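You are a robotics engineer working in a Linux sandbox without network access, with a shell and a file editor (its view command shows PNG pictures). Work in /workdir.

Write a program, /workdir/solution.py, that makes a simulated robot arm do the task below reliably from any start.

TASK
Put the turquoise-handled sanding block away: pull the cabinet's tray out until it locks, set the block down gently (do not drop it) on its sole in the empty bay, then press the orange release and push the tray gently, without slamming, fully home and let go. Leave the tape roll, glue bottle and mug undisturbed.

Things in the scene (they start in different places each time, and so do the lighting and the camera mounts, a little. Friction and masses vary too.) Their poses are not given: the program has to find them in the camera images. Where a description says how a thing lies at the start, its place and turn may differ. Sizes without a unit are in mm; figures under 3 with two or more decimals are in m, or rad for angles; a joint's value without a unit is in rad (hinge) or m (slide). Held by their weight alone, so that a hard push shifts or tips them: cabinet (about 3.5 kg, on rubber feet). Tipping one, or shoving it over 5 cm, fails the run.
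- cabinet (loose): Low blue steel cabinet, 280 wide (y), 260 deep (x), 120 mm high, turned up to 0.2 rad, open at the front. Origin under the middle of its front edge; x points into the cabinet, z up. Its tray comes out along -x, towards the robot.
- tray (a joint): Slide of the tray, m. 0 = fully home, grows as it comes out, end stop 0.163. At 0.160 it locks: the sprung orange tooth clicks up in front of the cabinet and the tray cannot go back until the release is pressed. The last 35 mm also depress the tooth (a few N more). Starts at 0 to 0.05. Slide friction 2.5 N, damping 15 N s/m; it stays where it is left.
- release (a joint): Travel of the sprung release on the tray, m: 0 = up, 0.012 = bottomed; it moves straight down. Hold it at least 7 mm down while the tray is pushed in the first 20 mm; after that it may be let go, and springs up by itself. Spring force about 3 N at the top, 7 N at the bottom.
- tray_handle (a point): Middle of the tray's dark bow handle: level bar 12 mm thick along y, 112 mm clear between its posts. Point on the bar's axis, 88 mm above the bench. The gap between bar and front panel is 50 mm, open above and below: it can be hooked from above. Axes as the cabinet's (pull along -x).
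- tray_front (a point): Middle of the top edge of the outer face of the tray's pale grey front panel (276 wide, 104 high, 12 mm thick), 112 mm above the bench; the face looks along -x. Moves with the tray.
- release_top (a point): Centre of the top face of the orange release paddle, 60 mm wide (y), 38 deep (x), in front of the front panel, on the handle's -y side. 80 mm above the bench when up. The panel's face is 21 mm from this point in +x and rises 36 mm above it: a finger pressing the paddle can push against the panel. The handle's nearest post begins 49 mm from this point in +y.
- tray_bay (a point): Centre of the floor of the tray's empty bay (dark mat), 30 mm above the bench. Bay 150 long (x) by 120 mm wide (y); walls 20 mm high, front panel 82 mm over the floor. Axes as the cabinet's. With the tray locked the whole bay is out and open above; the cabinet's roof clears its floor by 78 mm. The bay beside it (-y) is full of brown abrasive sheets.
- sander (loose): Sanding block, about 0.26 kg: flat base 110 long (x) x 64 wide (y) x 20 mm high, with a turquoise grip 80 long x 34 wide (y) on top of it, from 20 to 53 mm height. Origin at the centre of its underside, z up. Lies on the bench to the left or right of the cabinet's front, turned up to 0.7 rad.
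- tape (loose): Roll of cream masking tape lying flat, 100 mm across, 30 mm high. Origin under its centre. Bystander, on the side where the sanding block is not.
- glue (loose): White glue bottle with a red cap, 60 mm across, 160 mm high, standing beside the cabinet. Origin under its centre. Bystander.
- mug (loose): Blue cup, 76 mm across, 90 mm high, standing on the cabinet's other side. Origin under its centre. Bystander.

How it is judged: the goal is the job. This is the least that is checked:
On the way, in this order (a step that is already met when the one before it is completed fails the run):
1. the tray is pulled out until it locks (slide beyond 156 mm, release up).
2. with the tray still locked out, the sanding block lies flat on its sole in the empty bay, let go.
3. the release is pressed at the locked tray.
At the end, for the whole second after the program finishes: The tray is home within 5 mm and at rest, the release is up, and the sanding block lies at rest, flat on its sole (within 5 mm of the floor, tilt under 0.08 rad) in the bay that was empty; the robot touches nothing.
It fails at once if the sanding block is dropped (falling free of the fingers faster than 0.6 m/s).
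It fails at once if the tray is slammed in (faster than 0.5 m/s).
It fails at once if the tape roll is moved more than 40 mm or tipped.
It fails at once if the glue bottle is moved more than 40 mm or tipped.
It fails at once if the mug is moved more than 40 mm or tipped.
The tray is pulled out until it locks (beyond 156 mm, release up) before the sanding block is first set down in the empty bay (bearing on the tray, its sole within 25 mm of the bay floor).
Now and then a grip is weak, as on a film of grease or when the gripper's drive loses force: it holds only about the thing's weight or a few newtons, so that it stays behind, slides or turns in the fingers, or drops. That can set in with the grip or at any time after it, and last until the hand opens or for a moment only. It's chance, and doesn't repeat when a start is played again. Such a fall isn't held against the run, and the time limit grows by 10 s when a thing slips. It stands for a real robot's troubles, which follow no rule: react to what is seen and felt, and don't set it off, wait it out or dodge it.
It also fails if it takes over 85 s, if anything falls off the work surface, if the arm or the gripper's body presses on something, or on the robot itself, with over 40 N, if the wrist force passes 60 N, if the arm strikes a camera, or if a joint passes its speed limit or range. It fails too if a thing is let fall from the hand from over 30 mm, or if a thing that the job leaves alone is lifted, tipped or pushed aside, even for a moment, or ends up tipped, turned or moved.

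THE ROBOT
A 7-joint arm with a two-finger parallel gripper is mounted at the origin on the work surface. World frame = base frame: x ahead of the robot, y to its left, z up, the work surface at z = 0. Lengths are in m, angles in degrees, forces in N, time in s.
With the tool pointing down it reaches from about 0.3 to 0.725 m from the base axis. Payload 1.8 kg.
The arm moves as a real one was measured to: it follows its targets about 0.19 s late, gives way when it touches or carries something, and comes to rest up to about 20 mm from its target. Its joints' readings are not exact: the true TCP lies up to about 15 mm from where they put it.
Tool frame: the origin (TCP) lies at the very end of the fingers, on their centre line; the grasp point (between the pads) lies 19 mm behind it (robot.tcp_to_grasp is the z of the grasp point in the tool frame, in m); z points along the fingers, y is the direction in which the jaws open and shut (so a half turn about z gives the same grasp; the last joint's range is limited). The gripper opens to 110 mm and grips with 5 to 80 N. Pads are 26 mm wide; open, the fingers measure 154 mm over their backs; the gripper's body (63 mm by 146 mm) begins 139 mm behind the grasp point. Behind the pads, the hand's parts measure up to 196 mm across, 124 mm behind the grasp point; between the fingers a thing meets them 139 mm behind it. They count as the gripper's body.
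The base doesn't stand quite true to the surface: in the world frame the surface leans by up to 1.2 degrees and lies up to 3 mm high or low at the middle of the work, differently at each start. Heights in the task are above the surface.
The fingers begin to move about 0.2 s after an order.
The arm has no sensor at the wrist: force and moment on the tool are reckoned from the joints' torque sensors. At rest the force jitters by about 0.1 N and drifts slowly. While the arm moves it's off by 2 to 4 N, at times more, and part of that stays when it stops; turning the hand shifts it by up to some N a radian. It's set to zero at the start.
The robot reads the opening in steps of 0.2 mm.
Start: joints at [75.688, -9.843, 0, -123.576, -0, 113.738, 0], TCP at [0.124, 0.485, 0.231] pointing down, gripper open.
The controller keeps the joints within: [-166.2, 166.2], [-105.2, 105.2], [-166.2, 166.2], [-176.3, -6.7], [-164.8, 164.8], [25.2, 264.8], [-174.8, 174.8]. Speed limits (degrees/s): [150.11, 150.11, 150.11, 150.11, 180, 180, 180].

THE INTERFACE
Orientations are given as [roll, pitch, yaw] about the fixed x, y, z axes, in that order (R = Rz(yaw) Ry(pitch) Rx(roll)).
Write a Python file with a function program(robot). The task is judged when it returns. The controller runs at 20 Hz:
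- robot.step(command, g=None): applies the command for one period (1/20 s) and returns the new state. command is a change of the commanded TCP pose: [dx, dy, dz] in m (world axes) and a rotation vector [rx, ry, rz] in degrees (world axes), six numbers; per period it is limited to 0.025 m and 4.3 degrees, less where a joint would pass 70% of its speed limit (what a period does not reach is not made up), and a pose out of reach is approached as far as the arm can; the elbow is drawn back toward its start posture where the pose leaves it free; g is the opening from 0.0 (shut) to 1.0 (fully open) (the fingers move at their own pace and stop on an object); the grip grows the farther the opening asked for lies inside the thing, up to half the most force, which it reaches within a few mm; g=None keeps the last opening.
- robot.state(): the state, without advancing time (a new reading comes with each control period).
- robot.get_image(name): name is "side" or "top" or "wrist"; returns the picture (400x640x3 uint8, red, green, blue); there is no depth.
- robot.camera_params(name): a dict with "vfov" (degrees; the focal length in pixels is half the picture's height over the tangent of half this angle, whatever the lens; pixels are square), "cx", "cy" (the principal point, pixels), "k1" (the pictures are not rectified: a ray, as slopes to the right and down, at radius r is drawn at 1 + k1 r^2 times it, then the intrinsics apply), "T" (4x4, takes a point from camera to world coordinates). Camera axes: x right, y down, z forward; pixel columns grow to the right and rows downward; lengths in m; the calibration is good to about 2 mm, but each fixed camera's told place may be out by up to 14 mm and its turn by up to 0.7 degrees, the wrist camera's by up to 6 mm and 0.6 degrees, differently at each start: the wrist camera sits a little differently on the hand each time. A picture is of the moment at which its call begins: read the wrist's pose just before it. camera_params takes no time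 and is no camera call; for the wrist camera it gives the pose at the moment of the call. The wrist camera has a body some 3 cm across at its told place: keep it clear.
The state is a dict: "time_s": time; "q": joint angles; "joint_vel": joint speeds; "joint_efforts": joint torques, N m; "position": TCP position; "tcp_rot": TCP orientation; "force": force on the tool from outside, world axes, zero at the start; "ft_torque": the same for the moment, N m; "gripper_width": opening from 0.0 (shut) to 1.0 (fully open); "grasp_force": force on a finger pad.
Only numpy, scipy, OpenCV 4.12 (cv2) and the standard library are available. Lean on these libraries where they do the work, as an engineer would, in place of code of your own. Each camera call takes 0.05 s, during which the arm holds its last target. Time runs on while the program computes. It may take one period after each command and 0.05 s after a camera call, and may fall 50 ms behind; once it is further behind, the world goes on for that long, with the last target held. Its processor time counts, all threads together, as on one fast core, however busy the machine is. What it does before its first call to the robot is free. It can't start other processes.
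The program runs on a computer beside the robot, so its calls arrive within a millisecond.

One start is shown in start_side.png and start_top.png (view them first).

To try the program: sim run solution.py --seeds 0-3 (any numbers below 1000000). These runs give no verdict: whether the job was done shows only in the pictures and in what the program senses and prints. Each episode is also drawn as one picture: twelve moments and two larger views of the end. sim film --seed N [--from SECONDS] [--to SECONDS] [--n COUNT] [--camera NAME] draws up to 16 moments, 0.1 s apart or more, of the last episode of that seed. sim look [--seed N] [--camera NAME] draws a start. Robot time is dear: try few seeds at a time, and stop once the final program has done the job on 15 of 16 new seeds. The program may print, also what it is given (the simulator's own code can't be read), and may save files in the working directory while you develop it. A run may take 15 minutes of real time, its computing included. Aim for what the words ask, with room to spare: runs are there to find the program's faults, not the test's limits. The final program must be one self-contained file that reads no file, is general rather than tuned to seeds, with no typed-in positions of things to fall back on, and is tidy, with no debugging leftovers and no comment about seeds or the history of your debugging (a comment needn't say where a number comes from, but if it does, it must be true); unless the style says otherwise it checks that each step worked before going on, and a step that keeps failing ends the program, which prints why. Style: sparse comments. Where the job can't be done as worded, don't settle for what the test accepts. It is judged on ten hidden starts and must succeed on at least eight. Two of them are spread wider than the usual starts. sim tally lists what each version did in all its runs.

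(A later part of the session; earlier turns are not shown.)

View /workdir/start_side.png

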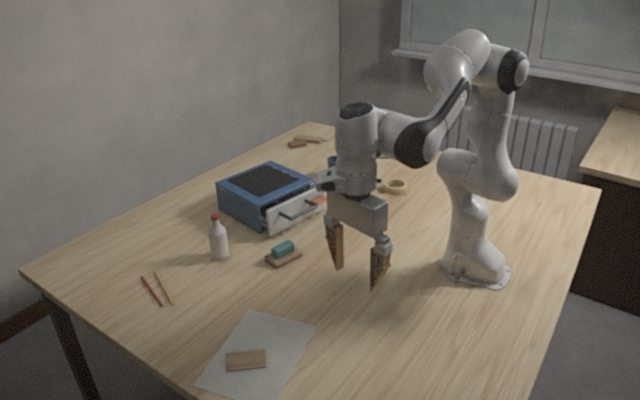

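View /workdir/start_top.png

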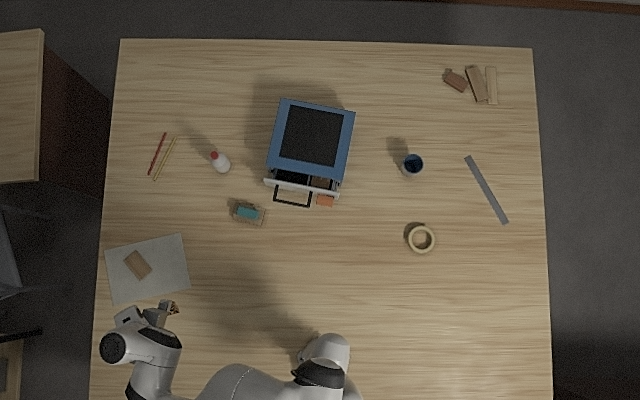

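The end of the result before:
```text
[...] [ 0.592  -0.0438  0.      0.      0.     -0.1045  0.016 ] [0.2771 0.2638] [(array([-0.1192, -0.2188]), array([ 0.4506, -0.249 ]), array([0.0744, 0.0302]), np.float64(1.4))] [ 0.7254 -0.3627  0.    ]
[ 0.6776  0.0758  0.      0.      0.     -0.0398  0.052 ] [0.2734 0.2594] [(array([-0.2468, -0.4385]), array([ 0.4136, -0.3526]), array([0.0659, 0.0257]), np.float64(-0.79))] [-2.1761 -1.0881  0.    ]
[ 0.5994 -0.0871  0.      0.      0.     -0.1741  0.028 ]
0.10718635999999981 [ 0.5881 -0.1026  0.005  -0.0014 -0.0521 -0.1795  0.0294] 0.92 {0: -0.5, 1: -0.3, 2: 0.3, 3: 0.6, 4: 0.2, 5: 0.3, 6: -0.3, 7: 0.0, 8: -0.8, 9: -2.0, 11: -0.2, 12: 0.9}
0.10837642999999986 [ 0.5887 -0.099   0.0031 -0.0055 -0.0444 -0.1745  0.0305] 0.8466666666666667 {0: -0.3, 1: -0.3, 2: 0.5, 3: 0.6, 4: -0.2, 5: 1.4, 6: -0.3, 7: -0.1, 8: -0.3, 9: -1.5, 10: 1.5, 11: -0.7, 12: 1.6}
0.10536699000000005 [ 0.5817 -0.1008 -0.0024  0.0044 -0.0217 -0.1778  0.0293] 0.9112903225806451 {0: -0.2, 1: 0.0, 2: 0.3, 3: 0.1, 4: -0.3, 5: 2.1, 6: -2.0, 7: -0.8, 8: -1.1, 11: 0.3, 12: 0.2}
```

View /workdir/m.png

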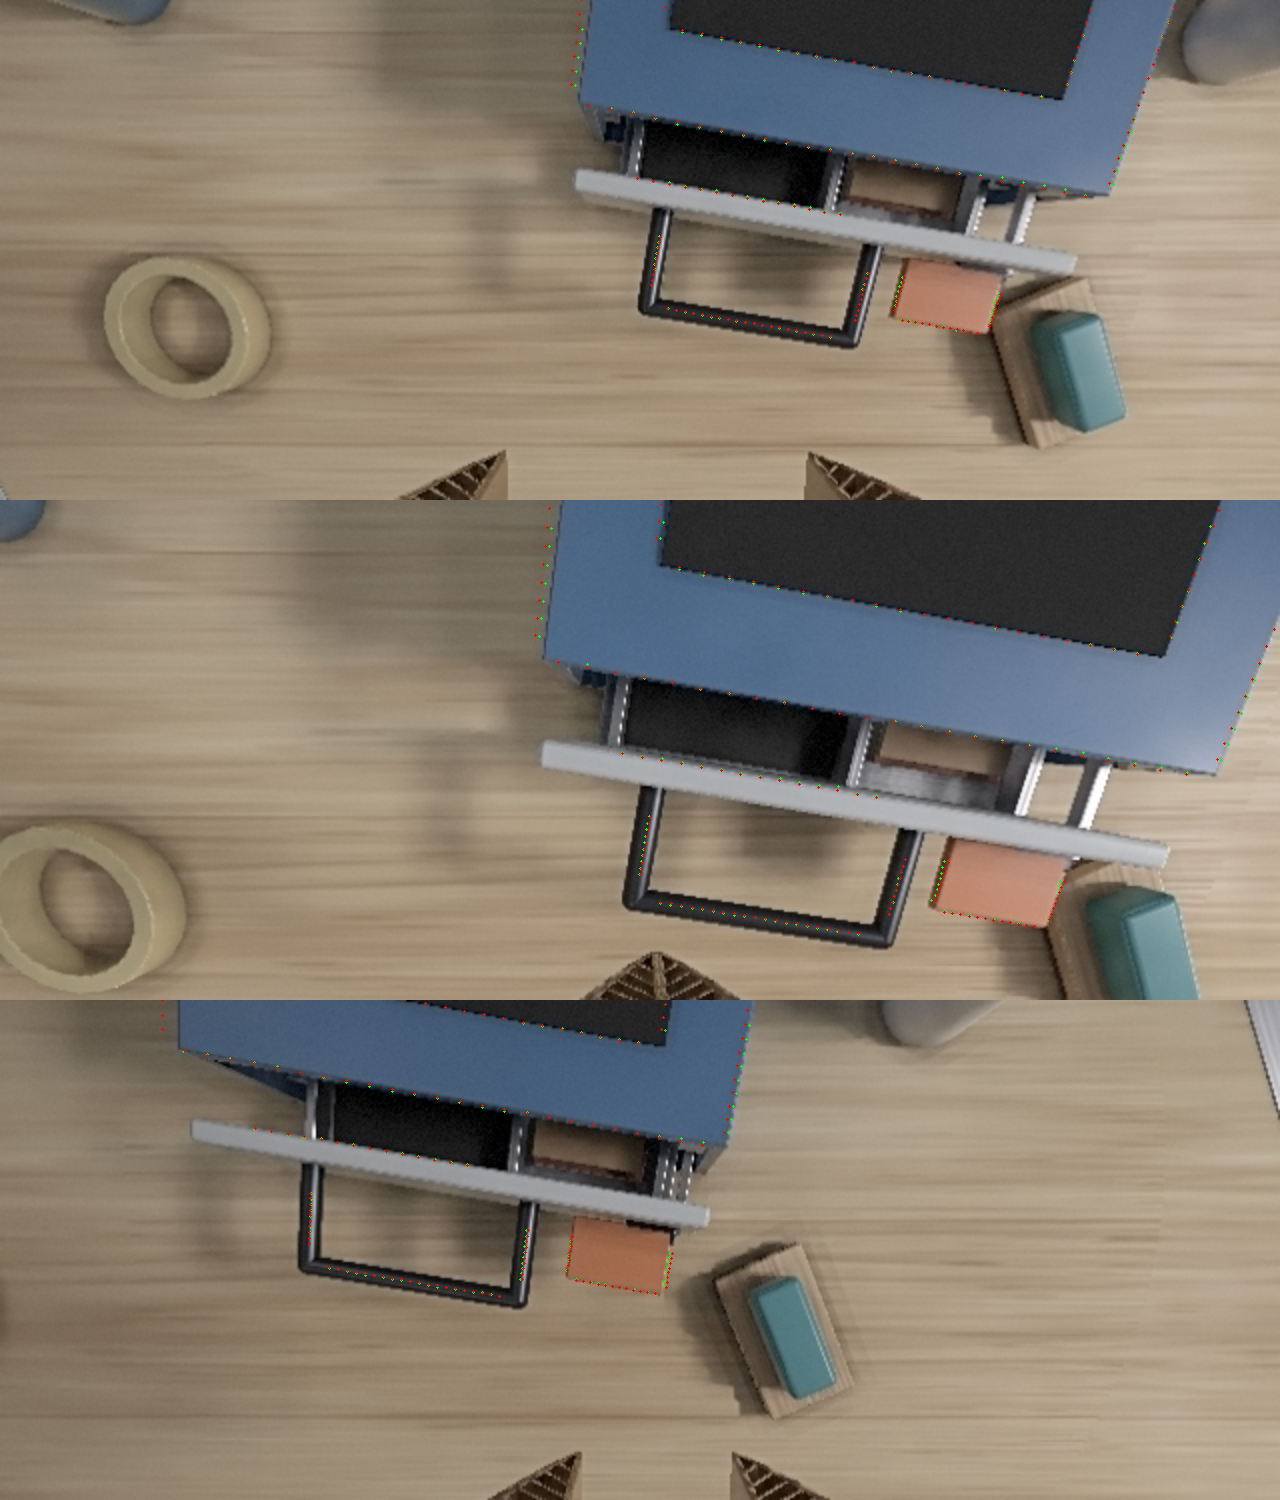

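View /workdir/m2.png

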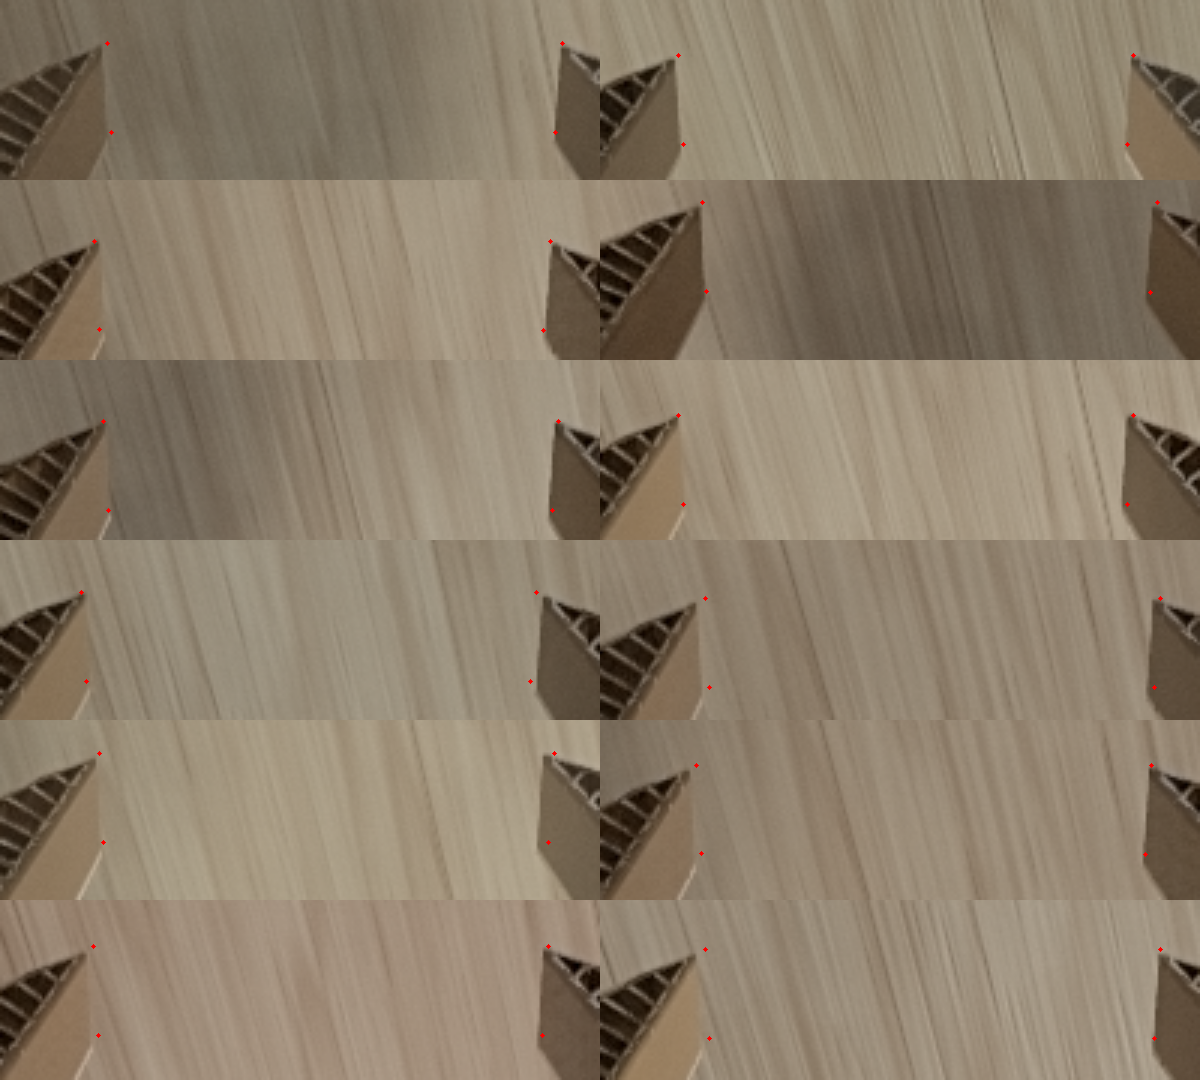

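```bash
cd /workdir; cat > arm.py <<'E'


def pointing_down(yaw):
    return Rotation.from_euler("xyz", [np.pi, 0, yaw])


class Arm:
    """Cartesian moves, with an integrator that takes out the arm's sag and friction."""

    def __init__(self, robot):
        self.robot = robot
        self.target, self.target_rot = self.position, self.rotation
        self.recent = deque([(self.target, self.target_rot)] * 4, maxlen=4)
        self.opening = None
        self.shift = np.zeros(3)

    @property
    def position(self):
        return np.array(self.robot.state()["position"])

    @property
    def rotation(self):
        return Rotation.from_euler("xyz", self.robot.state()["tcp_rot"], degrees=True)

    @property
    def force(self):
        return np.array(self.robot.state()["force"])

    @property
    def width(self):
        return self.robot.state()["gripper_width"] * STROKE

    def look(self, name="wrist"):
        params = self.robot.camera_params(name)
        view = View(params, self.robot.get_image(name), self.shift * (name == "wrist"))
        SNAPS.append((name,params,self.robot.state(),view.image,self.shift)) #DBG
        return view

    def set_width(self, width):
        self.opening = width / STROKE

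    def tick(self, target, rot=None, pressing=()):
        """One period; the integrator rests along the directions in which the tool presses."""
        rot = self.target_rot if rot is None else rot
        due, due_rot = self.recent[0]
        error = np.clip(due - self.position, -0.006, 0.006)
        for direction in pressing:
            error -= direction * (error @ direction)
        twist = np.clip((due_rot * self.rotation.inv()).as_rotvec(degrees=True), -1.5, 1.5)
        turn = (rot * self.target_rot.inv()).as_rotvec(degrees=True)
        self.robot.step(np.r_[target - self.target + 0.12 * error, turn + 0.08 * twist], self.opening)
        self.target, self.target_rot = target, rot
        self.recent.append((target, rot))
        LOG.append((self.robot.state(),target)) #DBG

    def wait(self, seconds, pressing=()):
        for _ in range(round(seconds * RATE)):
            self.tick(self.target, pressing=pressing)

    def move(self, goal, rot=None, speed=0.25, stop=None, pressing=()):
        """Smooth straight move; False if stop() cut it short."""
        start, start_rot = self.target, self.target_rot
        turn = np.zeros(3) if rot is None else (rot * start_rot.inv()).as_rotvec()
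        distance, angle = np.linalg.norm(goal - start), np.linalg.norm(turn)
        seconds = max(distance / speed, np.sqrt(distance / 0.2), angle / 0.9, 0.2)
        for t in np.linspace(0, 1, int(seconds * RATE) + 2)[1:]:
            s = t * t * (3 - 2 * t)
            self.tick(start + s * (goal - start), Rotation.from_rotvec(s * turn) * start_rot, pressing)
            if stop and stop():
                return False
        return True

    def settle(self, tolerance=0.002):
        self.wait(0.25)
        for _ in range(RATE):
            if np.linalg.norm(self.target - self.position) < tolerance:
                break
            self.tick(self.target)

    def resisted(self, direction, limit):
        """A test for the force against direction having grown by limit from now on."""
        rest = self.force
        return lambda: (rest - self.force) @ direction > limit

    def creep(self, direction, distance, speed, stop, pressing=()):
        """Advance steadily; True if stop() came true within the distance."""
        for _ in range(int(distance / speed * RATE)):
            if stop():
                return True
            self.tick(self.target + direction * speed / RATE, pressing=(direction, *pressing))
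        return stop()
RATE=20
E
cat > dbg.py <<'E'

import pickle,traceback
LOG=[];SNAPS=[];INFO={}
np.set_printoptions(precision=4,suppress=True,linewidth=200)
_program=program
def P(*a): print('%.1f'%_R.state()['time_s'],*a)
def program(robot):
    global _R; _R=robot
    LOG.clear();SNAPS.clear()
    try: _program(robot)
    except Exception: print(traceback.format_exc())
    finally:
        k='%d'%(abs(SNAPS[0][1]['T'][0,3])*1e6); print('LOG',k)
        pickle.dump((LOG,SNAPS),open('d/r_%s.pkl'%k,'wb'))
E
cat > p2.py <<'E'
def program(robot):
    arm=Arm(robot)
    c=spot_cabinet(arm.look('top'))
    arm.shift=camera_shift([arm.look(),arm.look()],arm.rotation,arm.position)
    hook=np.array([FACE_X-.025,HANDLE_Y,0])
    arm.set_width(0)
    def see(c):
        arm.settle(); c=fit_cabinet(arm.look(),c);P(c.pose,INFO['frac'],INFO['res']);return c
    arm.move(c.point(hook+.21*UP),pointing_down(c.yaw)); c=see(c)
    arm.move(c.point(hook+.135*UP),pointing_down(c.yaw)); c=see(c)
    arm.move(c.point(hook+.125*UP),pointing_down(c.yaw)); arm.settle()
    P(arm.move(c.point(hook+.064*UP),speed=.06,stop=arm.resisted(-UP,8)));arm.settle(); arm.look()
    st=arm.resisted(-c.inward,14)
    P(arm.move(arm.target-c.inward*(.155-c.slide),speed=.07,stop=st,pressing=[c.inward]))
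    P(arm.creep(-c.inward,.06,.025,st)); arm.wait(.3,[c.inward])
    c=Cabinet([*c.pose[:6],.163])
    arm.move(c.point(hook+.064*UP),pressing=[c.inward]);c=see(c)
    arm.move(c.point(hook+.15*UP));c=see(c)
    arm.move(c.point(hook+.2*UP+[.04,0,0]));c=see(c)
    arm.move(c.point(RELEASE+.055*UP));c=see(c)
    arm.move(c.point(RELEASE+.015*UP),speed=.06);arm.settle();P('press',c.point(RELEASE))
    P(arm.creep(-UP,.05,.02,arm.resisted(-UP,12)));arm.wait(.3,[UP]);arm.look()
    st=arm.resisted(c.inward,14)
    P(arm.move(arm.target+c.inward*.15,speed=.06,stop=st,pressing=[c.inward,UP]))
    P(arm.creep(c.inward,.06,.02,st,[UP]));arm.wait(.3,[UP,c.inward])
    c=Cabinet([*c.pose[:6],0])
    arm.move(c.point(RELEASE+.06*UP-[.01,0,0]));c=see(c)
    arm.move(c.point(hook+.15*UP-[.03,0,0]));c=see(c)
E
cat vis.py arm.py p2.py dbg.py > dev.py; sim run dev.py --seeds 2
cat > show.py <<'E'
import sys,pickle,numpy as np,cv2
np.set_printoptions(precision=1,suppress=True,linewidth=200)
L,S=pickle.load(open(sys.argv[1],'rb'))
if sys.argv[2]=='im':
  if len(sys.argv)>3: S=[s for s in S if float(sys.argv[3])<=s[2]['time_s']<=float(sys.argv[4])]
  if len(S)>12: S=[S[int(i)] for i in np.linspace(0,len(S)-1,12)]
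  a=[cv2.putText(s[3][...,::-1].copy(),'%.1f'%s[2]['time_s'],(5,20),0,.7,(0,0,255),2) for s in S]
  while len(a)%3:a.append(a[0]*0)
  cv2.imwrite('m.png',np.vstack([np.hstack(a[i:i+3]) for i in range(0,len(a),3)]))
else:
  for s,t in [l for l in L if float(sys.argv[2])<=l[0]['time_s']<=float(sys.argv[3])][::int(sys.argv[4])]:
    print('%.2f'%s['time_s'],s['position']*1000,(s['position']-t)*1000,s['force'],s['tcp_rot'],'%.1f %.1f'%(s['gripper_width']*110,s['grasp_force']))
E
python3 show.py d/r_*.pkl 2 40 4;python3 show.py d/r_*.pkl im 1 99
```

View /workdir/m.png

```text
seed 2: ran (35.45 s, 0.5 s of it while the program computed)
  peaks (forces smoothed over 0.04 s; joint_speed as a share of its limit): {'wrist_N': 24.82, 'joint_speed': 0.24}
  printed:
    4.3 [ 0.5908 -0.1033 -0.0031  0.0006 -0.0384 -0.182   0.0325] 0.8232323232323232 {0: -0.0, 1: 0.2, 2: 0.9, 3: 0.0, 4: -0.4, 5: 1.3, 6: -0.1, 7: -1.7, 8: -0.7, 9: -0.9, 10: -0.3, 11: -2.3, 12: 1.3}
    6.2 [ 0.5935 -0.1007 -0.0049 -0.0146 -0.0556 -0.1743  0.0331] 0.7090909090909091 {0: 0.2, 1: 0.0, 2: 1.5, 3: 0.6, 4: -0.0, 5: 1.1, 6: -0.3, 7: -1.8, 8: -0.9, 9: -0.3, 10: 0.1, 12: 1.5}
    7.8 True
    10.8 True
    12.3 True
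    14.3 [ 0.5936 -0.0944 -0.0122 -0.0089 -0.0256 -0.1574  0.1564] 0.8048780487804879 {2: 0.1, 3: -0.1, 4: -0.1, 7: 0.2, 8: 0.1, 11: -0.1, 12: 0.7}
    16.4 [ 0.5969 -0.0924 -0.0001  0.0448 -0.0173 -0.1684  0.1564] 0.9024390243902439 {2: 0.3, 3: 0.0, 4: -0.3, 7: 0.4, 8: -0.0, 11: -0.0, 12: 0.8}
    18.4 [ 0.5923 -0.0975  0.0075  0.0126 -0.062  -0.1706  0.149 ] 0.8508771929824561 {0: 0.0, 2: 1.2, 3: 0.1, 4: 0.1, 5: 0.3, 7: 0.8, 8: -0.9, 11: -0.2, 12: 0.2}
    20.5 [ 0.5905 -0.0899 -0.0051  0.0108 -0.006  -0.1508  0.152 ] 0.8292682926829268 {2: 0.2, 3: 0.1, 4: -0.7, 7: -0.4, 8: -0.2, 11: -0.0, 12: -1.2}
    22.5 press [ 0.3925 -0.1587  0.0727]
    24.9 True
    27.8 True
    29.6 True
    32.0 [ 0.5881 -0.0961 -0.0089  0.0277 -0.0171 -0.1796  0.0025] 0.7840909090909091 {0: 0.2, 1: 0.6, 2: 0.0, 3: -0.3, 4: -0.8, 5: 1.0, 6: 0.2, 7: -2.1, 8: -1.4, 9: -0.7, 10: 0.2, 11: -2.4, 12: 2.1}
    34.1 [ 0.592  -0.1014 -0.0041 -0.0113 -0.0455 -0.1704  0.0025] 0.7439024390243902 {0: 0.0, 1: -0.0, 2: 0.7, 3: 0.4, 4: -0.4, 5: 0.8, 6: -0.5, 7: -1.8, 8: -1.9, 9: -0.5, 10: 0.0, 12: 1.9}
    LOG 304356
seed 2 drawn, picture: /workdir/pics/film_26_2.png
1 run
2.00 [387.  114.8 217. ] [-47.5  35.    1.7] [-2.2  0.1 -0.3] [-179.2   -0.5   18.3] 0.4 0.0
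2.20 [427.   62.9 217.2] [-44.9  31.7   3.8] [-3.4 -1.2 -0.5] [-179.4   -1.     9.9] 0.4 0.0
2.40 [466.   13.  215.8] [-36.6  22.    4. ] [-0.6 -0.5  1.1] [179.1  -1.    2.5] 0.4 0.0
2.60 [498.7 -23.7 212.5] [-26.3  14.5   1.8] [-1.8 -2.2  1.6] [178.7  -0.6  -4. ] 0.4 0.0
2.80 [526.5 -49.2 208.6] [-10.7   4.8  -1.5] [-2.  -1.   0.1] [178.7  -0.4  -9. ] 0.4 0.0
3.00 [545.5 -63.6 205.3] [ 6.7 -7.5 -4.7] [-1.9 -2.4  0.9] [178.6  -0.5 -11.8] 0.4 0.0
3.20 [551.1 -63.4 204.6] [12.3 -7.3 -5.4] [-1.6 -2.6  0.3] [178.7  -0.4 -12.2] 0.4 0.0
3.40 [550.5 -59.5 206.3] [11.7 -3.4 -3.7] [ 1.1 -2.5 -0.2] [178.9  -0.1 -12. ] 0.4 0.0
3.60 [549.7 -58.2 206.8] [10.9 -2.  -3.2] [ 0.7 -3.9  1.5] [179.1   0.1 -11.7] 0.4 0.0
3.80 [548.5 -57.7 207.7] [ 9.7 -1.6 -2.3] [-0.7 -2.6  1.5] [179.3   0.2 -11.2] 0.4 0.0
4.00 [547.5 -57.3 210.5] [ 8.7 -1.2  0.5] [-0.  -1.9 -0.2] [179.5   0.2 -10.8] 0.4 0.0
4.33 [546.2 -56.8 213.6] [ 7.6 -0.5  5. ] [ 0.9 -2.   0. ] [179.7   0.1 -10.3] 0.4 0.0
4.53 [541.8 -56.8 210.2] [ 8.8  3.9 26.9] [-0.6 -0.8  3.1] [179.8   0.6 -10.2] 0.4 0.0
4.72 [531.9 -60.6 186.6] [ 6.9  6.5 39.2] [ 0.8 -0.   0.6] [179.9   1.  -10.2] 0.4 0.0
4.92 [518.9 -66.8 149.3] [-2.1  3.4 20.1] [-2.  -1.7  0.7] [-179.9    0.9  -10.3] 0.4 0.0
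5.12 [510.8 -70.2 126.9] [-10.2   0.   -2.2] [-1.3 -2.1 -0.6] [-179.8    0.9  -10.4] 0.4 0.0
5.33 [513.1 -69.4 125.5] [-7.9  0.9 -3.7] [-2.5 -2.   1.3] [-179.8    0.4  -10.3] 0.4 0.0
5.53 [515.1 -68.6 125.9] [-6.   1.6 -3.2] [-4.2 -1.1  0.4] [-179.8    0.1  -10.2] 0.4 0.0
5.72 [516.  -68.8 126.4] [-5.1  1.4 -2.7] [-3.1 -1.6  1.1] [-179.8    0.   -10.2] 0.4 0.0
5.92 [518.4 -69.4 128.5] [-2.7  0.8 -0.6] [-4.4 -0.9  0.6] [-179.7   -0.3  -10.2] 0.4 0.0
6.25 [521.4 -69.9 131.1] [ 0.2 -0.8  5.4] [-1.1 -1.  -0.8] [-179.7   -0.6  -10.2] 0.4 0.0
6.45 [520.7 -68.7 128.3] [-0.9 -2.8 12.6] [-3.3 -1.7  0.7] [-179.8   -0.3  -10.1] 0.4 0.0
6.65 [521.2 -66.  119.2] [-0.4 -0.   3.5] [-1.7 -0.4  1.4] [-180.     0.1   -9.7] 0.4 0.0
6.85 [521.6 -65.5 113.7] [-0.2  0.5  1.4] [-0.  -1.6  1.3] [180.    0.3  -9.7] 0.4 0.0
7.05 [523.2 -66.4 111. ] [ 0.8 -0.1 11.1] [-2.4 -1.6  2.1] [180.    0.1  -9.8] 0.4 0.0
7.25 [526.1 -67.  102. ] [ 2.8 -0.3 18.9] [-4.  -1.4  2.2] [180.   -0.1  -9.9] 0.4 0.0
7.45 [526.3 -66.9  83.1] [ 2.1  0.1 16.2] [-1.9 -1.  -0.2] [180.   -0.  -10.1] 0.4 0.0
7.65 [525.  -66.9  62.8] [0.3 0.5 6.5] [-2.1 -1.8 -0.9] [179.9   0.1 -10.3] 0.4 0.0
7.85 [524.4 -67.2  50.2] [-0.4  0.1 -4.6] [-1.9 -0.7  0.3] [179.9   0.3 -10.3] 0.4 0.0
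8.05 [524.9 -67.5  48.5] [ 0.1 -0.1 -6.3] [-0.9 -1.9  1.3] [179.9   0.2 -10.3] 0.4 0.0
8.25 [525.  -67.4  48.5] [ 0.3 -0.  -6.3] [-1.9 -1.6  1.6] [180.    0.2 -10.3] 0.4 0.0
8.45 [525.3 -67.2  48.9] [ 0.5  0.2 -5.9] [-0.3 -1.9  0.5] [-180.     0.2  -10.2] 0.4 0.0
8.65 [526.5 -67.1  51.2] [ 1.8  0.3 -3.6] [-1.5 -3.3 -0.3] [-179.9   -0.1  -10.2] 0.4 0.0
8.85 [528.  -67.1  54. ] [ 3.2  0.3 -0.8] [-1.  -2.3 -0.5] [-179.8   -0.4  -10.1] 0.4 0.0
9.10 [528.8 -67.1  55.5] [4.3 0.2 0.8] [-0.9 -1.1 -1.5] [-179.8   -0.5  -10.1] 0.4 0.0
9.30 [528.8 -67.1  55.6] [10.7 -0.8  1.2] [-1.2 -2.  -2. ] [-179.7   -0.5  -10.1] 0.4 0.0
9.50 [525.2 -66.3  54.7] [20.1 -2.3  1. ] [-0.6 -2.7 -0. ] [-179.7   -0.3  -10.1] 0.4 0.0
9.70 [513.6 -63.9  53.2] [26.2 -3.1  0.6] [ 2.7 -2.4 -1.7] [-179.6    0.1  -10.1] 0.4 1.7
9.90 [501.8 -61.7  53.3] [34.4 -4.4  1.7] [ 4.  -4.1 -4.7] [-179.5   -0.1  -10. ] 0.4 1.9
10.10 [484.  -58.3  53.1] [37.  -4.6  2.7] [ 5.1 -4.7 -2.4] [-179.4   -0.1  -10. ] 0.4 2.0
10.30 [463.9 -54.5  52.8] [35.3 -4.1  3.5] [ 4.5 -4.6 -0.5] [-179.2   -0.1   -9.9] 0.4 2.0
10.50 [445.  -51.   52.7] [30.8 -3.   4.1] [ 1.6 -5.6 -0.5] [-179.1   -0.1   -9.8] 0.4 1.9
10.70 [429.6 -47.6  52.2] [23.6 -1.1  4.1] [ 5.4 -4.9  1.1] [-179.2   -0.1   -9.5] 0.4 2.7
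10.90 [428.3 -47.2  52.5] [25.9 -1.3  4.6] [ 7.5 -7.1 -1.7] [-179.3   -1.2   -9.2] 0.4 3.9
11.10 [427.9 -47.2  52.4] [30.4 -2.2  4.8] [ 8.5 -7.3  0.4] [-179.5   -1.4   -9.3] 0.4 4.1
11.30 [426.1 -47.   52.3] [33.5 -2.9  5. ] [ 8.3 -6.4  3.3] [-179.6   -1.4   -9.5] 0.4 4.3
11.50 [424.1 -46.8  52.1] [36.4 -3.5  5.1] [ 7.8 -8.8  3.8] [-179.8   -1.3   -9.7] 0.4 4.5
11.70 [422.1 -46.5  52. ] [39.3 -4.1  5.3] [ 8.4 -9.1  4.3] [-179.9   -1.3   -9.8] 0.4 4.7
11.90 [420.  -46.1  51.8] [42.2 -4.6  5.3] [ 9.9 -8.7  6.8] [-179.9   -1.2   -9.9] 0.4 4.9
12.10 [417.1 -45.6  50.7] [44.2 -4.9  4.5] [ 9.8 -9.4  5. ] [180.   -1.1  -9.9] 0.4 5.2
12.30 [415.5 -45.2  49.1] [47.5 -5.5  3.1] [12.1 -9.9  4.6] [180.   -1.1  -9.9] 0.4 6.4
12.50 [409.7 -41.9  45.2] [41.7 -2.2 -0.8] [ 7.7 -7.3  4. ] [179.8  -0.5  -9.9] 0.4 3.5
12.70 [399.5 -36.7  38.7] [26.9  3.9 -7.5] [ 3.8 -6.2  5.4] [179.7   0.4  -9.8] 0.4 2.8
12.90 [398.3 -36.3  38.4] [ 5.8  7.7 -8.9] [ 3.3 -4.1  0.1] [179.6   0.6  -9.7] 0.4 2.2
13.10 [398.1 -36.7  38.4] [ 1.1  8.2 -9.1] [ 0.6 -2.6  0. ] [179.6   1.4  -9.8] 0.4 0.1
13.30 [397.7 -37.8  38.6] [ 0.7  7.1 -9. ] [-1.2 -1.3  0.8] [179.6   1.9 -10. ] 0.4 0.0
13.50 [397.5 -40.   38.6] [ 0.5  4.9 -9. ] [-2.2 -1.2  0.7] [179.6   1.9 -10.3] 0.4 0.0
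13.70 [397.5 -42.5  39. ] [ 0.5  2.4 -8.5] [ 0.  -0.4 -1.3] [179.7   1.8 -10.7] 0.4 0.0
13.90 [399.4 -44.3  41.8] [ 2.4  0.6 -5.7] [-0.4 -0.7 -1.5] [179.7   1.4 -11. ] 0.4 0.0
14.10 [402.1 -45.2  45.8] [ 5.1 -0.3 -1.8] [-1.6 -0.8 -1.7] [179.8   0.9 -10.9] 0.4 0.0
14.40 [401.  -45.7  48.9] [ 3.9 -0.8  0.1] [-0.5 -0.8 -0. ] [179.8   0.5 -10.5] 0.4 0.0
14.60 [398.8 -45.5  51. ] [  0.2  -1.3 -21.3] [ 0.5  0.3 -1.2] [179.8   0.5 -10.4] 0.4 0.0
14.80 [397.4 -45.3  67.8] [ -3.3  -2.1 -40. ] [-2.8 -2.2 -4.3] [179.9   0.4 -10.2] 0.4 0.3
15.00 [398.7 -45.5 105.1] [ -3.5  -3.  -26.3] [-2.7 -0.4 -1.5] [179.9   0.4 -10.2] 0.4 0.0
15.20 [401.6 -45.8 136.6] [-0.6 -3.4  4. ] [-2.1 -1.7 -0.7] [180.   -0.5 -10.2] 0.4 0.0
15.40 [400.9 -45.1 142.4] [-1.3 -2.7  9.8] [ 0.7 -1.2 -0.6] [179.9  -0.7 -10.1] 0.4 0.0
15.60 [400.5 -44.2 142.1] [-1.7 -1.8  9.6] [-1.1 -0.3  1. ] [179.9  -0.6 -10. ] 0.4 0.0
15.80 [399.6 -43.6 140.1] [-2.6 -1.2  7.6] [-1.8 -0.5  0. ] [179.8  -0.3  -9.9] 0.4 0.0
16.00 [398.  -43.3 136.9] [-4.2 -0.9  4.3] [-1.6 -1.4  3.4] [179.8   0.1  -9.8] 0.4 0.0
16.20 [396.5 -43.1 133.9] [-5.7 -0.6  1.3] [ 0.4 -1.4  1.9] [179.7   0.6  -9.8] 0.4 0.0
16.52 [396.1 -43.  131.5] [-8.7  0.3 -5.2] [ 0.4 -1.7  0.3] [179.7   0.8  -9.8] 0.4 0.0
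16.73 [403.  -43.7 136.5] [-17.7   4.4 -24.9] [-3.6 -2.4 -2.9] [179.7   0.1  -9.8] 0.4 0.0
16.93 [423.3 -46.1 160.3] [-15.2   7.4 -28.8] [-4.  -1.7 -0.6] [179.8  -0.9  -9.8] 0.4 0.0
17.12 [443.3 -49.9 191.9] [-0.8  5.3 -6. ] [-2.6 -1.8 -1.6] [179.9  -1.2 -10. ] 0.4 0.0
17.32 [452.1 -54.1 204.7] [8.  1.2 6.8] [-2.5 -0.5 -0.1] [179.9  -1.  -10.1] 0.4 0.0
17.52 [450.8 -56.  200.9] [ 6.7 -0.8  3. ] [-0.5 -0.8 -0.6] [179.9  -0.2 -10.1] 0.4 0.0
17.73 [449.4 -56.3 198.1] [ 5.3 -1.1  0.2] [-0.9 -1.7  0.5] [179.9   0.2 -10. ] 0.4 0.0
17.93 [448.7 -56.3 197.9] [ 4.6 -1.   0. ] [-1.2 -1.4  0.6] [179.9   0.4 -10. ] 0.4 0.0
18.12 [448.3 -56.3 197.8] [ 4.2 -1.1 -0.1] [-0.7 -1.3  1.2] [179.9   0.4 -10. ] 0.4 0.0
18.32 [448.  -56.4 197.6] [ 3.9 -1.2 -0.3] [-0.6 -0.4  2. ] [179.9   0.5 -10. ] 0.4 0.0
18.65 [446.  -56.9 195.9] [ 9.7 13.3  7.5] [ 0.2 -1.1  1.3] [179.8   0.7  -9.9] 0.4 0.0
18.85 [434.  -69.7 187.7] [15.3 34.4 20.9] [1.1 1.5 0.8] [-179.8    1.5  -10. ] 0.4 0.0
19.05 [ 415.9 -103.9  166.9] [15.9 36.2 22.9] [-1.1 -1.  -0.4] [-178.8    1.4  -10.4] 0.4 0.0
19.25 [ 394.3 -143.4  141. ] [ 5.4 18.  10.6] [-1.8 -1.7  0.9] [-178.4    0.9  -10.7] 0.4 0.0
19.45 [ 380.4 -163.7  125.9] [-8.  -1.1 -3.8] [-0.5 -0.3 -1.3] [-178.6    0.5  -10.6] 0.4 0.0
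19.65 [ 381.9 -163.8  124.6] [-6.5 -1.2 -5.1] [-3.  -0.7  0. ] [-178.9    0.2  -10.1] 0.4 0.0
19.85 [ 385.  -160.2  125.3] [-3.4  2.4 -4.4] [-2.5 -2.4 -1.1] [-179.2   -0.    -9.4] 0.4 0.0
20.05 [ 386.  -159.3  126.1] [-2.4  3.3 -3.6] [-1.9 -1.9 -3. ] [-179.4   -0.1   -9.1] 0.4 0.0
20.25 [ 386.8 -160.9  127.6] [-1.6  1.7 -2.1] [-2.2 -1.  -3. ] [-179.6   -0.3   -9.2] 0.4 0.0
20.57 [ 388.9 -163.3  130. ] [ 0.3 -0.9  2.4] [-1.8 -1.5 -2.4] [-179.9   -0.5   -9.3] 0.4 0.0
20.77 [ 389.  -163.3  130.1] [-0.8 -2.1 15.2] [-1.9 -1.3 -2. ] [-180.    -0.5   -9.2] 0.4 0.0
20.98 [ 390.3 -163.2  124.3] [-1.  -3.4 25.7] [-0.9 -1.   0.7] [179.8  -0.5  -9.3] 0.4 0.0
21.18 [ 391.  -161.6  105.9] [-1.4 -2.7 17.6] [-2.9 -1.6  1.2] [179.6  -0.3  -9.4] 0.4 0.0
21.38 [ 390.6 -160.2   90.3] [-1.7 -1.3  2.6] [-0.4 -1.4 -0.2] [179.5   0.3  -9.5] 0.4 0.0
21.57 [ 391.3 -160.5   85.7] [-1.1 -1.6 -2. ] [-1.7 -1.7  1.2] [179.5   0.4  -9.6] 0.4 0.0
21.77 [ 391.6 -161.1   85.7] [-0.7 -2.2 -2. ] [-1.7 -1.6  1.6] [179.4   0.3  -9.7] 0.4 0.0
21.98 [ 391.7 -161.2   85.7] [-0.6 -2.3 -2. ] [-1.1 -2.6  1.2] [179.4   0.3  -9.7] 0.4 0.0
22.18 [ 391.7 -161.2   85.7] [-0.6 -2.3 -2. ] [-0.9 -2.3  1.3] [179.4   0.3  -9.7] 0.4 0.0
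22.38 [ 391.8 -161.2   85.8] [-0.6 -2.3 -1.9] [-1.  -2.4  1.2] [179.3   0.3  -9.7] 0.4 0.0
22.57 [ 391.8 -160.9   85.7] [-0.5 -2.   0. ] [-1.2 -3.6  0.5] [179.4   0.3  -9.8] 0.4 0.0
22.77 [ 392.9 -160.2   85.9] [ 0.5 -1.3  4.2] [-1.9 -3.1  0.9] [179.5   0.1 -10. ] 0.4 0.0
22.98 [ 393.6 -159.5   85.1] [ 1.3 -0.6  7.3] [-2.1 -1.6  1.7] [179.7  -0.1 -10.1] 0.4 0.0
23.18 [ 392.6 -158.6   82. ] [0.2 0.3 8.3] [-2.2 -1.9  1.8] [179.8  -0.2 -10.3] 0.4 0.0
23.38 [ 391.8 -158.3   78. ] [-0.6  0.6  8.3] [-2.4 -0.4  1.9] [179.8  -0.1 -10.4] 0.4 0.0
23.57 [ 391.8 -158.4   74.1] [-0.5  0.5  8.4] [-2.4 -1.5  2.2] [179.9  -0.1 -10.5] 0.4 0.0
23.77 [ 392.  -158.4   71.7] [-0.4  0.5 10. ] [-4.3 -1.3  7. ] [179.9  -0.1 -10.6] 0.4 2.4
23.98 [ 392.  -158.5   71.4] [-0.3  0.4 13.7] [-4.1 -0.7  7.3] [179.9  -0.1 -10.6] 0.4 2.5
24.18 [ 392.1 -158.4   68.9] [-0.2  0.5 15.1] [-2.7 -0.1  8.2] [179.9  -0.1 -10.6] 0.4 2.9
24.38 [ 392.2 -158.3   65.6] [-0.1  0.6 15.9] [-3.3 -1.8  9.8] [179.9  -0.1 -10.5] 0.4 4.3
24.57 [ 394.2 -158.6   65.4] [ 1.8  0.3 19.6] [-4.  -0.9 11.3] [180.   -0.4 -10.3] 0.4 4.9
24.77 [ 395.7 -158.8   64.2] [ 3.3  0.1 22.5] [-5.3 -0.6 12.2] [180.   -0.6 -10.2] 0.4 5.4
24.98 [ 394.9 -158.6   60.8] [ 2.6  0.3 21.1] [-3.3 -1.3 12.4] [-180.    -0.4  -10.1] 0.4 5.4
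25.18 [ 394.  -158.4   57.9] [ 1.6  0.5 18.2] [-2.2  0.3  9.5] [-180.    -0.3  -10. ] 0.4 5.2
25.43 [ 393.9 -158.4   57.6] [-1.1  0.9 17.9] [-2.6  0.7  9.7] [-180.    -0.2  -10. ] 0.4 5.3
25.62 [ 393.9 -158.4   57.5] [-8.2  2.  17.8] [-3.5  0.1 10.3] [-180.    -0.2  -10. ] 0.4 5.4
25.82 [ 395.4 -158.7   56.9] [-17.7   3.4  17. ] [-5.2  0.4 11.6] [180.   -0.2  -9.9] 0.4 5.7
26.02 [ 404.6 -160.4   57.6] [-22.3   3.8  17.7] [-5.4  1.9 12.4] [179.9  -0.4  -9.7] 0.4 6.4
26.23 [ 421.2 -163.3   60.8] [-21.7   3.2  20.8] [-7.8  1.8 13.5] [179.8  -1.   -9.5] 0.4 7.5
26.43 [ 440.4 -166.7   65.8] [-19.5   2.4  25.7] [-4.8  0.4  8.4] [179.8  -1.5  -9.3] 0.4 3.8
26.62 [ 456.4 -169.8   65.3] [-21.    2.1  25.1] [-7.7 -0.9 14.3] [179.9  -1.   -9.1] 0.4 7.2
26.82 [ 472.9 -172.9   65.5] [-21.3   1.5  25.2] [-7.3  1.2 15.5] [-180.    -0.6   -9.2] 0.4 6.9
27.02 [ 489.4 -175.9   65.7] [-20.4   0.9  25.2] [-6.  -0.3 11.9] [-179.9   -0.2   -9.5] 0.4 6.8
27.23 [ 504.9 -178.6   65.8] [-18.    0.1  25.3] [-5.6  0.3 13.7] [-179.8   -0.1   -9.8] 0.4 6.8
27.43 [ 518.7 -181.    65.9] [-14.4  -0.8  25.3] [-6.3 -2.5 14.1] [-179.8   -0.1  -10. ] 0.4 6.8
27.62 [ 529.9 -183.    66. ] [-9.3 -1.8 25.4] [-5.8 -1.  14.3] [-179.8   -0.1  -10.1] 0.4 6.8
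27.82 [ 537.6 -184.2   66. ] [-4.1 -2.7 25.4] [-5.9 -2.7 13.5] [-179.8   -0.2  -10.2] 0.4 6.9
28.02 [ 539.1 -184.4   66. ] [-6.5 -2.2 25.4] [-7.  -2.8 13.7] [-179.8    0.1  -10.3] 0.4 7.1
28.23 [ 539.3 -184.4   66. ] [-10.3  -1.6  25.4] [-8.5 -3.5 15.2] [-179.7    0.5  -10.3] 0.4 7.5
28.43 [ 539.5 -184.4   66.1] [-14.   -1.   25.4] [-9.6 -4.8 15.4] [-179.6    0.8  -10.3] 0.4 7.7
28.62 [ 539.7 -184.4   66.1] [-17.8  -0.4  25.4] [-10.7  -5.6  15.8] [-179.6    1.   -10.4] 0.4 7.9
28.82 [ 539.9 -184.4   66.1] [-21.5   0.2  25.4] [-11.1  -6.4  17.3] [-179.7    1.2  -10.3] 0.4 8.2
29.02 [ 540.1 -184.4   66.1] [-25.3   0.7  25.4] [-13.   -6.   17.3] [-179.9    1.3  -10.2] 0.4 8.5
29.23 [ 540.3 -184.4   66.2] [-29.    1.4  25.4] [-14.3  -7.   18. ] [-180.     1.3  -10.1] 0.4 8.7
29.43 [ 540.5 -184.5   66.1] [-32.8   1.9  25.3] [-16.3  -6.3  18.7] [-180.     1.4  -10.1] 0.4 8.9
29.62 [ 540.7 -184.6   66.2] [-36.5   2.4  25.3] [-18.   -6.2  19.3] [-180.     1.4  -10.1] 0.4 9.2
29.82 [ 540.8 -184.6   66.1] [-36.4   2.4  25.3] [-18.5  -5.8  19.8] [-180.     1.4  -10. ] 0.4 9.4
30.02 [ 540.8 -184.7   66.1] [-34.2   2.   20.8] [-18.8  -5.9  19.8] [-180.     1.4  -10.1] 0.4 9.4
30.23 [ 541.3 -184.6   66.6] [-20.2   0.1  -6.9] [-13.1  -4.2  11.8] [-180.     1.3  -10. ] 0.4 5.5
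30.43 [ 549.8 -182.6   72.5] [  5.8  -0.3 -37. ] [-8.4 -3.9 -0.5] [179.8  -0.1  -9.6] 0.4 4.8
30.62 [ 549.7 -182.2   92.8] [ 16.7  -1.5 -39.6] [-4.8 -1.8 -3.3] [179.6  -0.9  -9.5] 0.4 0.9
30.82 [ 549.6 -181.6  122.9] [ 17.2  -1.  -10.6] [-0.8 -2.4 -0.5] [179.4  -2.1  -9.5] 0.4 0.0
31.02 [ 546.6 -180.7  135.5] [14.2 -0.1  1.9] [-1.4 -2.6 -0.8] [179.4  -2.3  -9.5] 0.4 0.0
31.23 [ 542.3 -179.3  134. ] [9.9 1.4 0.4] [ 0.  -2.5 -0.8] [179.5  -1.7  -9.5] 0.4 0.0
31.43 [ 538.6 -178.4  132.5] [ 6.3  2.2 -1. ] [ 0.5 -0.2  0.4] [179.6  -1.2  -9.6] 0.4 0.0
31.62 [ 535.4 -179.1  131.8] [ 3.1  1.6 -1.8] [ 0.4  0.1 -0.7] [179.7  -0.7  -9.8] 0.4 0.0
31.82 [ 533.  -179.9  131.3] [ 0.7  0.8 -2.3] [ 0.3  0.1 -0.3] [179.8  -0.4 -10. ] 0.4 0.0
32.08 [ 531.4 -180.   131. ] [-0.5 -4.2 -2.9] [-1.  -0.2 -1.1] [179.9  -0.1 -10.1] 0.4 0.0
32.27 [ 531.  -177.   132.4] [  2.5 -32.1  -3.3] [-0.8 -1.8 -0.7] [180.   -0.  -10.1] 0.4 0.0
32.48 [ 532.9 -149.   135.8] [  8.9 -45.6  -2.5] [-2.8 -4.8  0.1] [-179.8    0.   -10.1] 0.4 0.0
32.67 [530.7 -98.8 139.3] [ 10.2 -26.3  -0.8] [-0.5  0.1  0.7] [-179.7    0.1   -9.7] 0.4 0.0
32.88 [522.8 -62.8 142.4] [2.8 4.8 2. ] [-0.8 -0.7  0.5] [-179.8    0.2   -9.6] 0.4 0.0
33.08 [515.7 -58.5 143.5] [-4.3  9.1  3. ] [ 0.2 -1.2  0.8] [-179.9    0.3   -9.8] 0.4 0.0
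33.27 [513.  -62.8 142.5] [-7.   4.8  2.1] [-2.3 -1.7  0.3] [-180.     0.4  -10.3] 0.4 0.0
33.48 [512.6 -65.6 142.5] [-7.4  2.   2.1] [-2.1 -0.3 -1.1] [-179.9    0.4  -10.6] 0.4 0.0
33.67 [512.4 -66.9 142.5] [-7.6  0.7  2. ] [-1.8 -1.  -0.2] [-179.9    0.4  -10.8] 0.4 0.0
33.88 [512.8 -67.5 142.6] [-7.3  0.1  2.1] [-2.  -1.2  0.1] [-179.9    0.4  -10.8] 0.4 0.0
```

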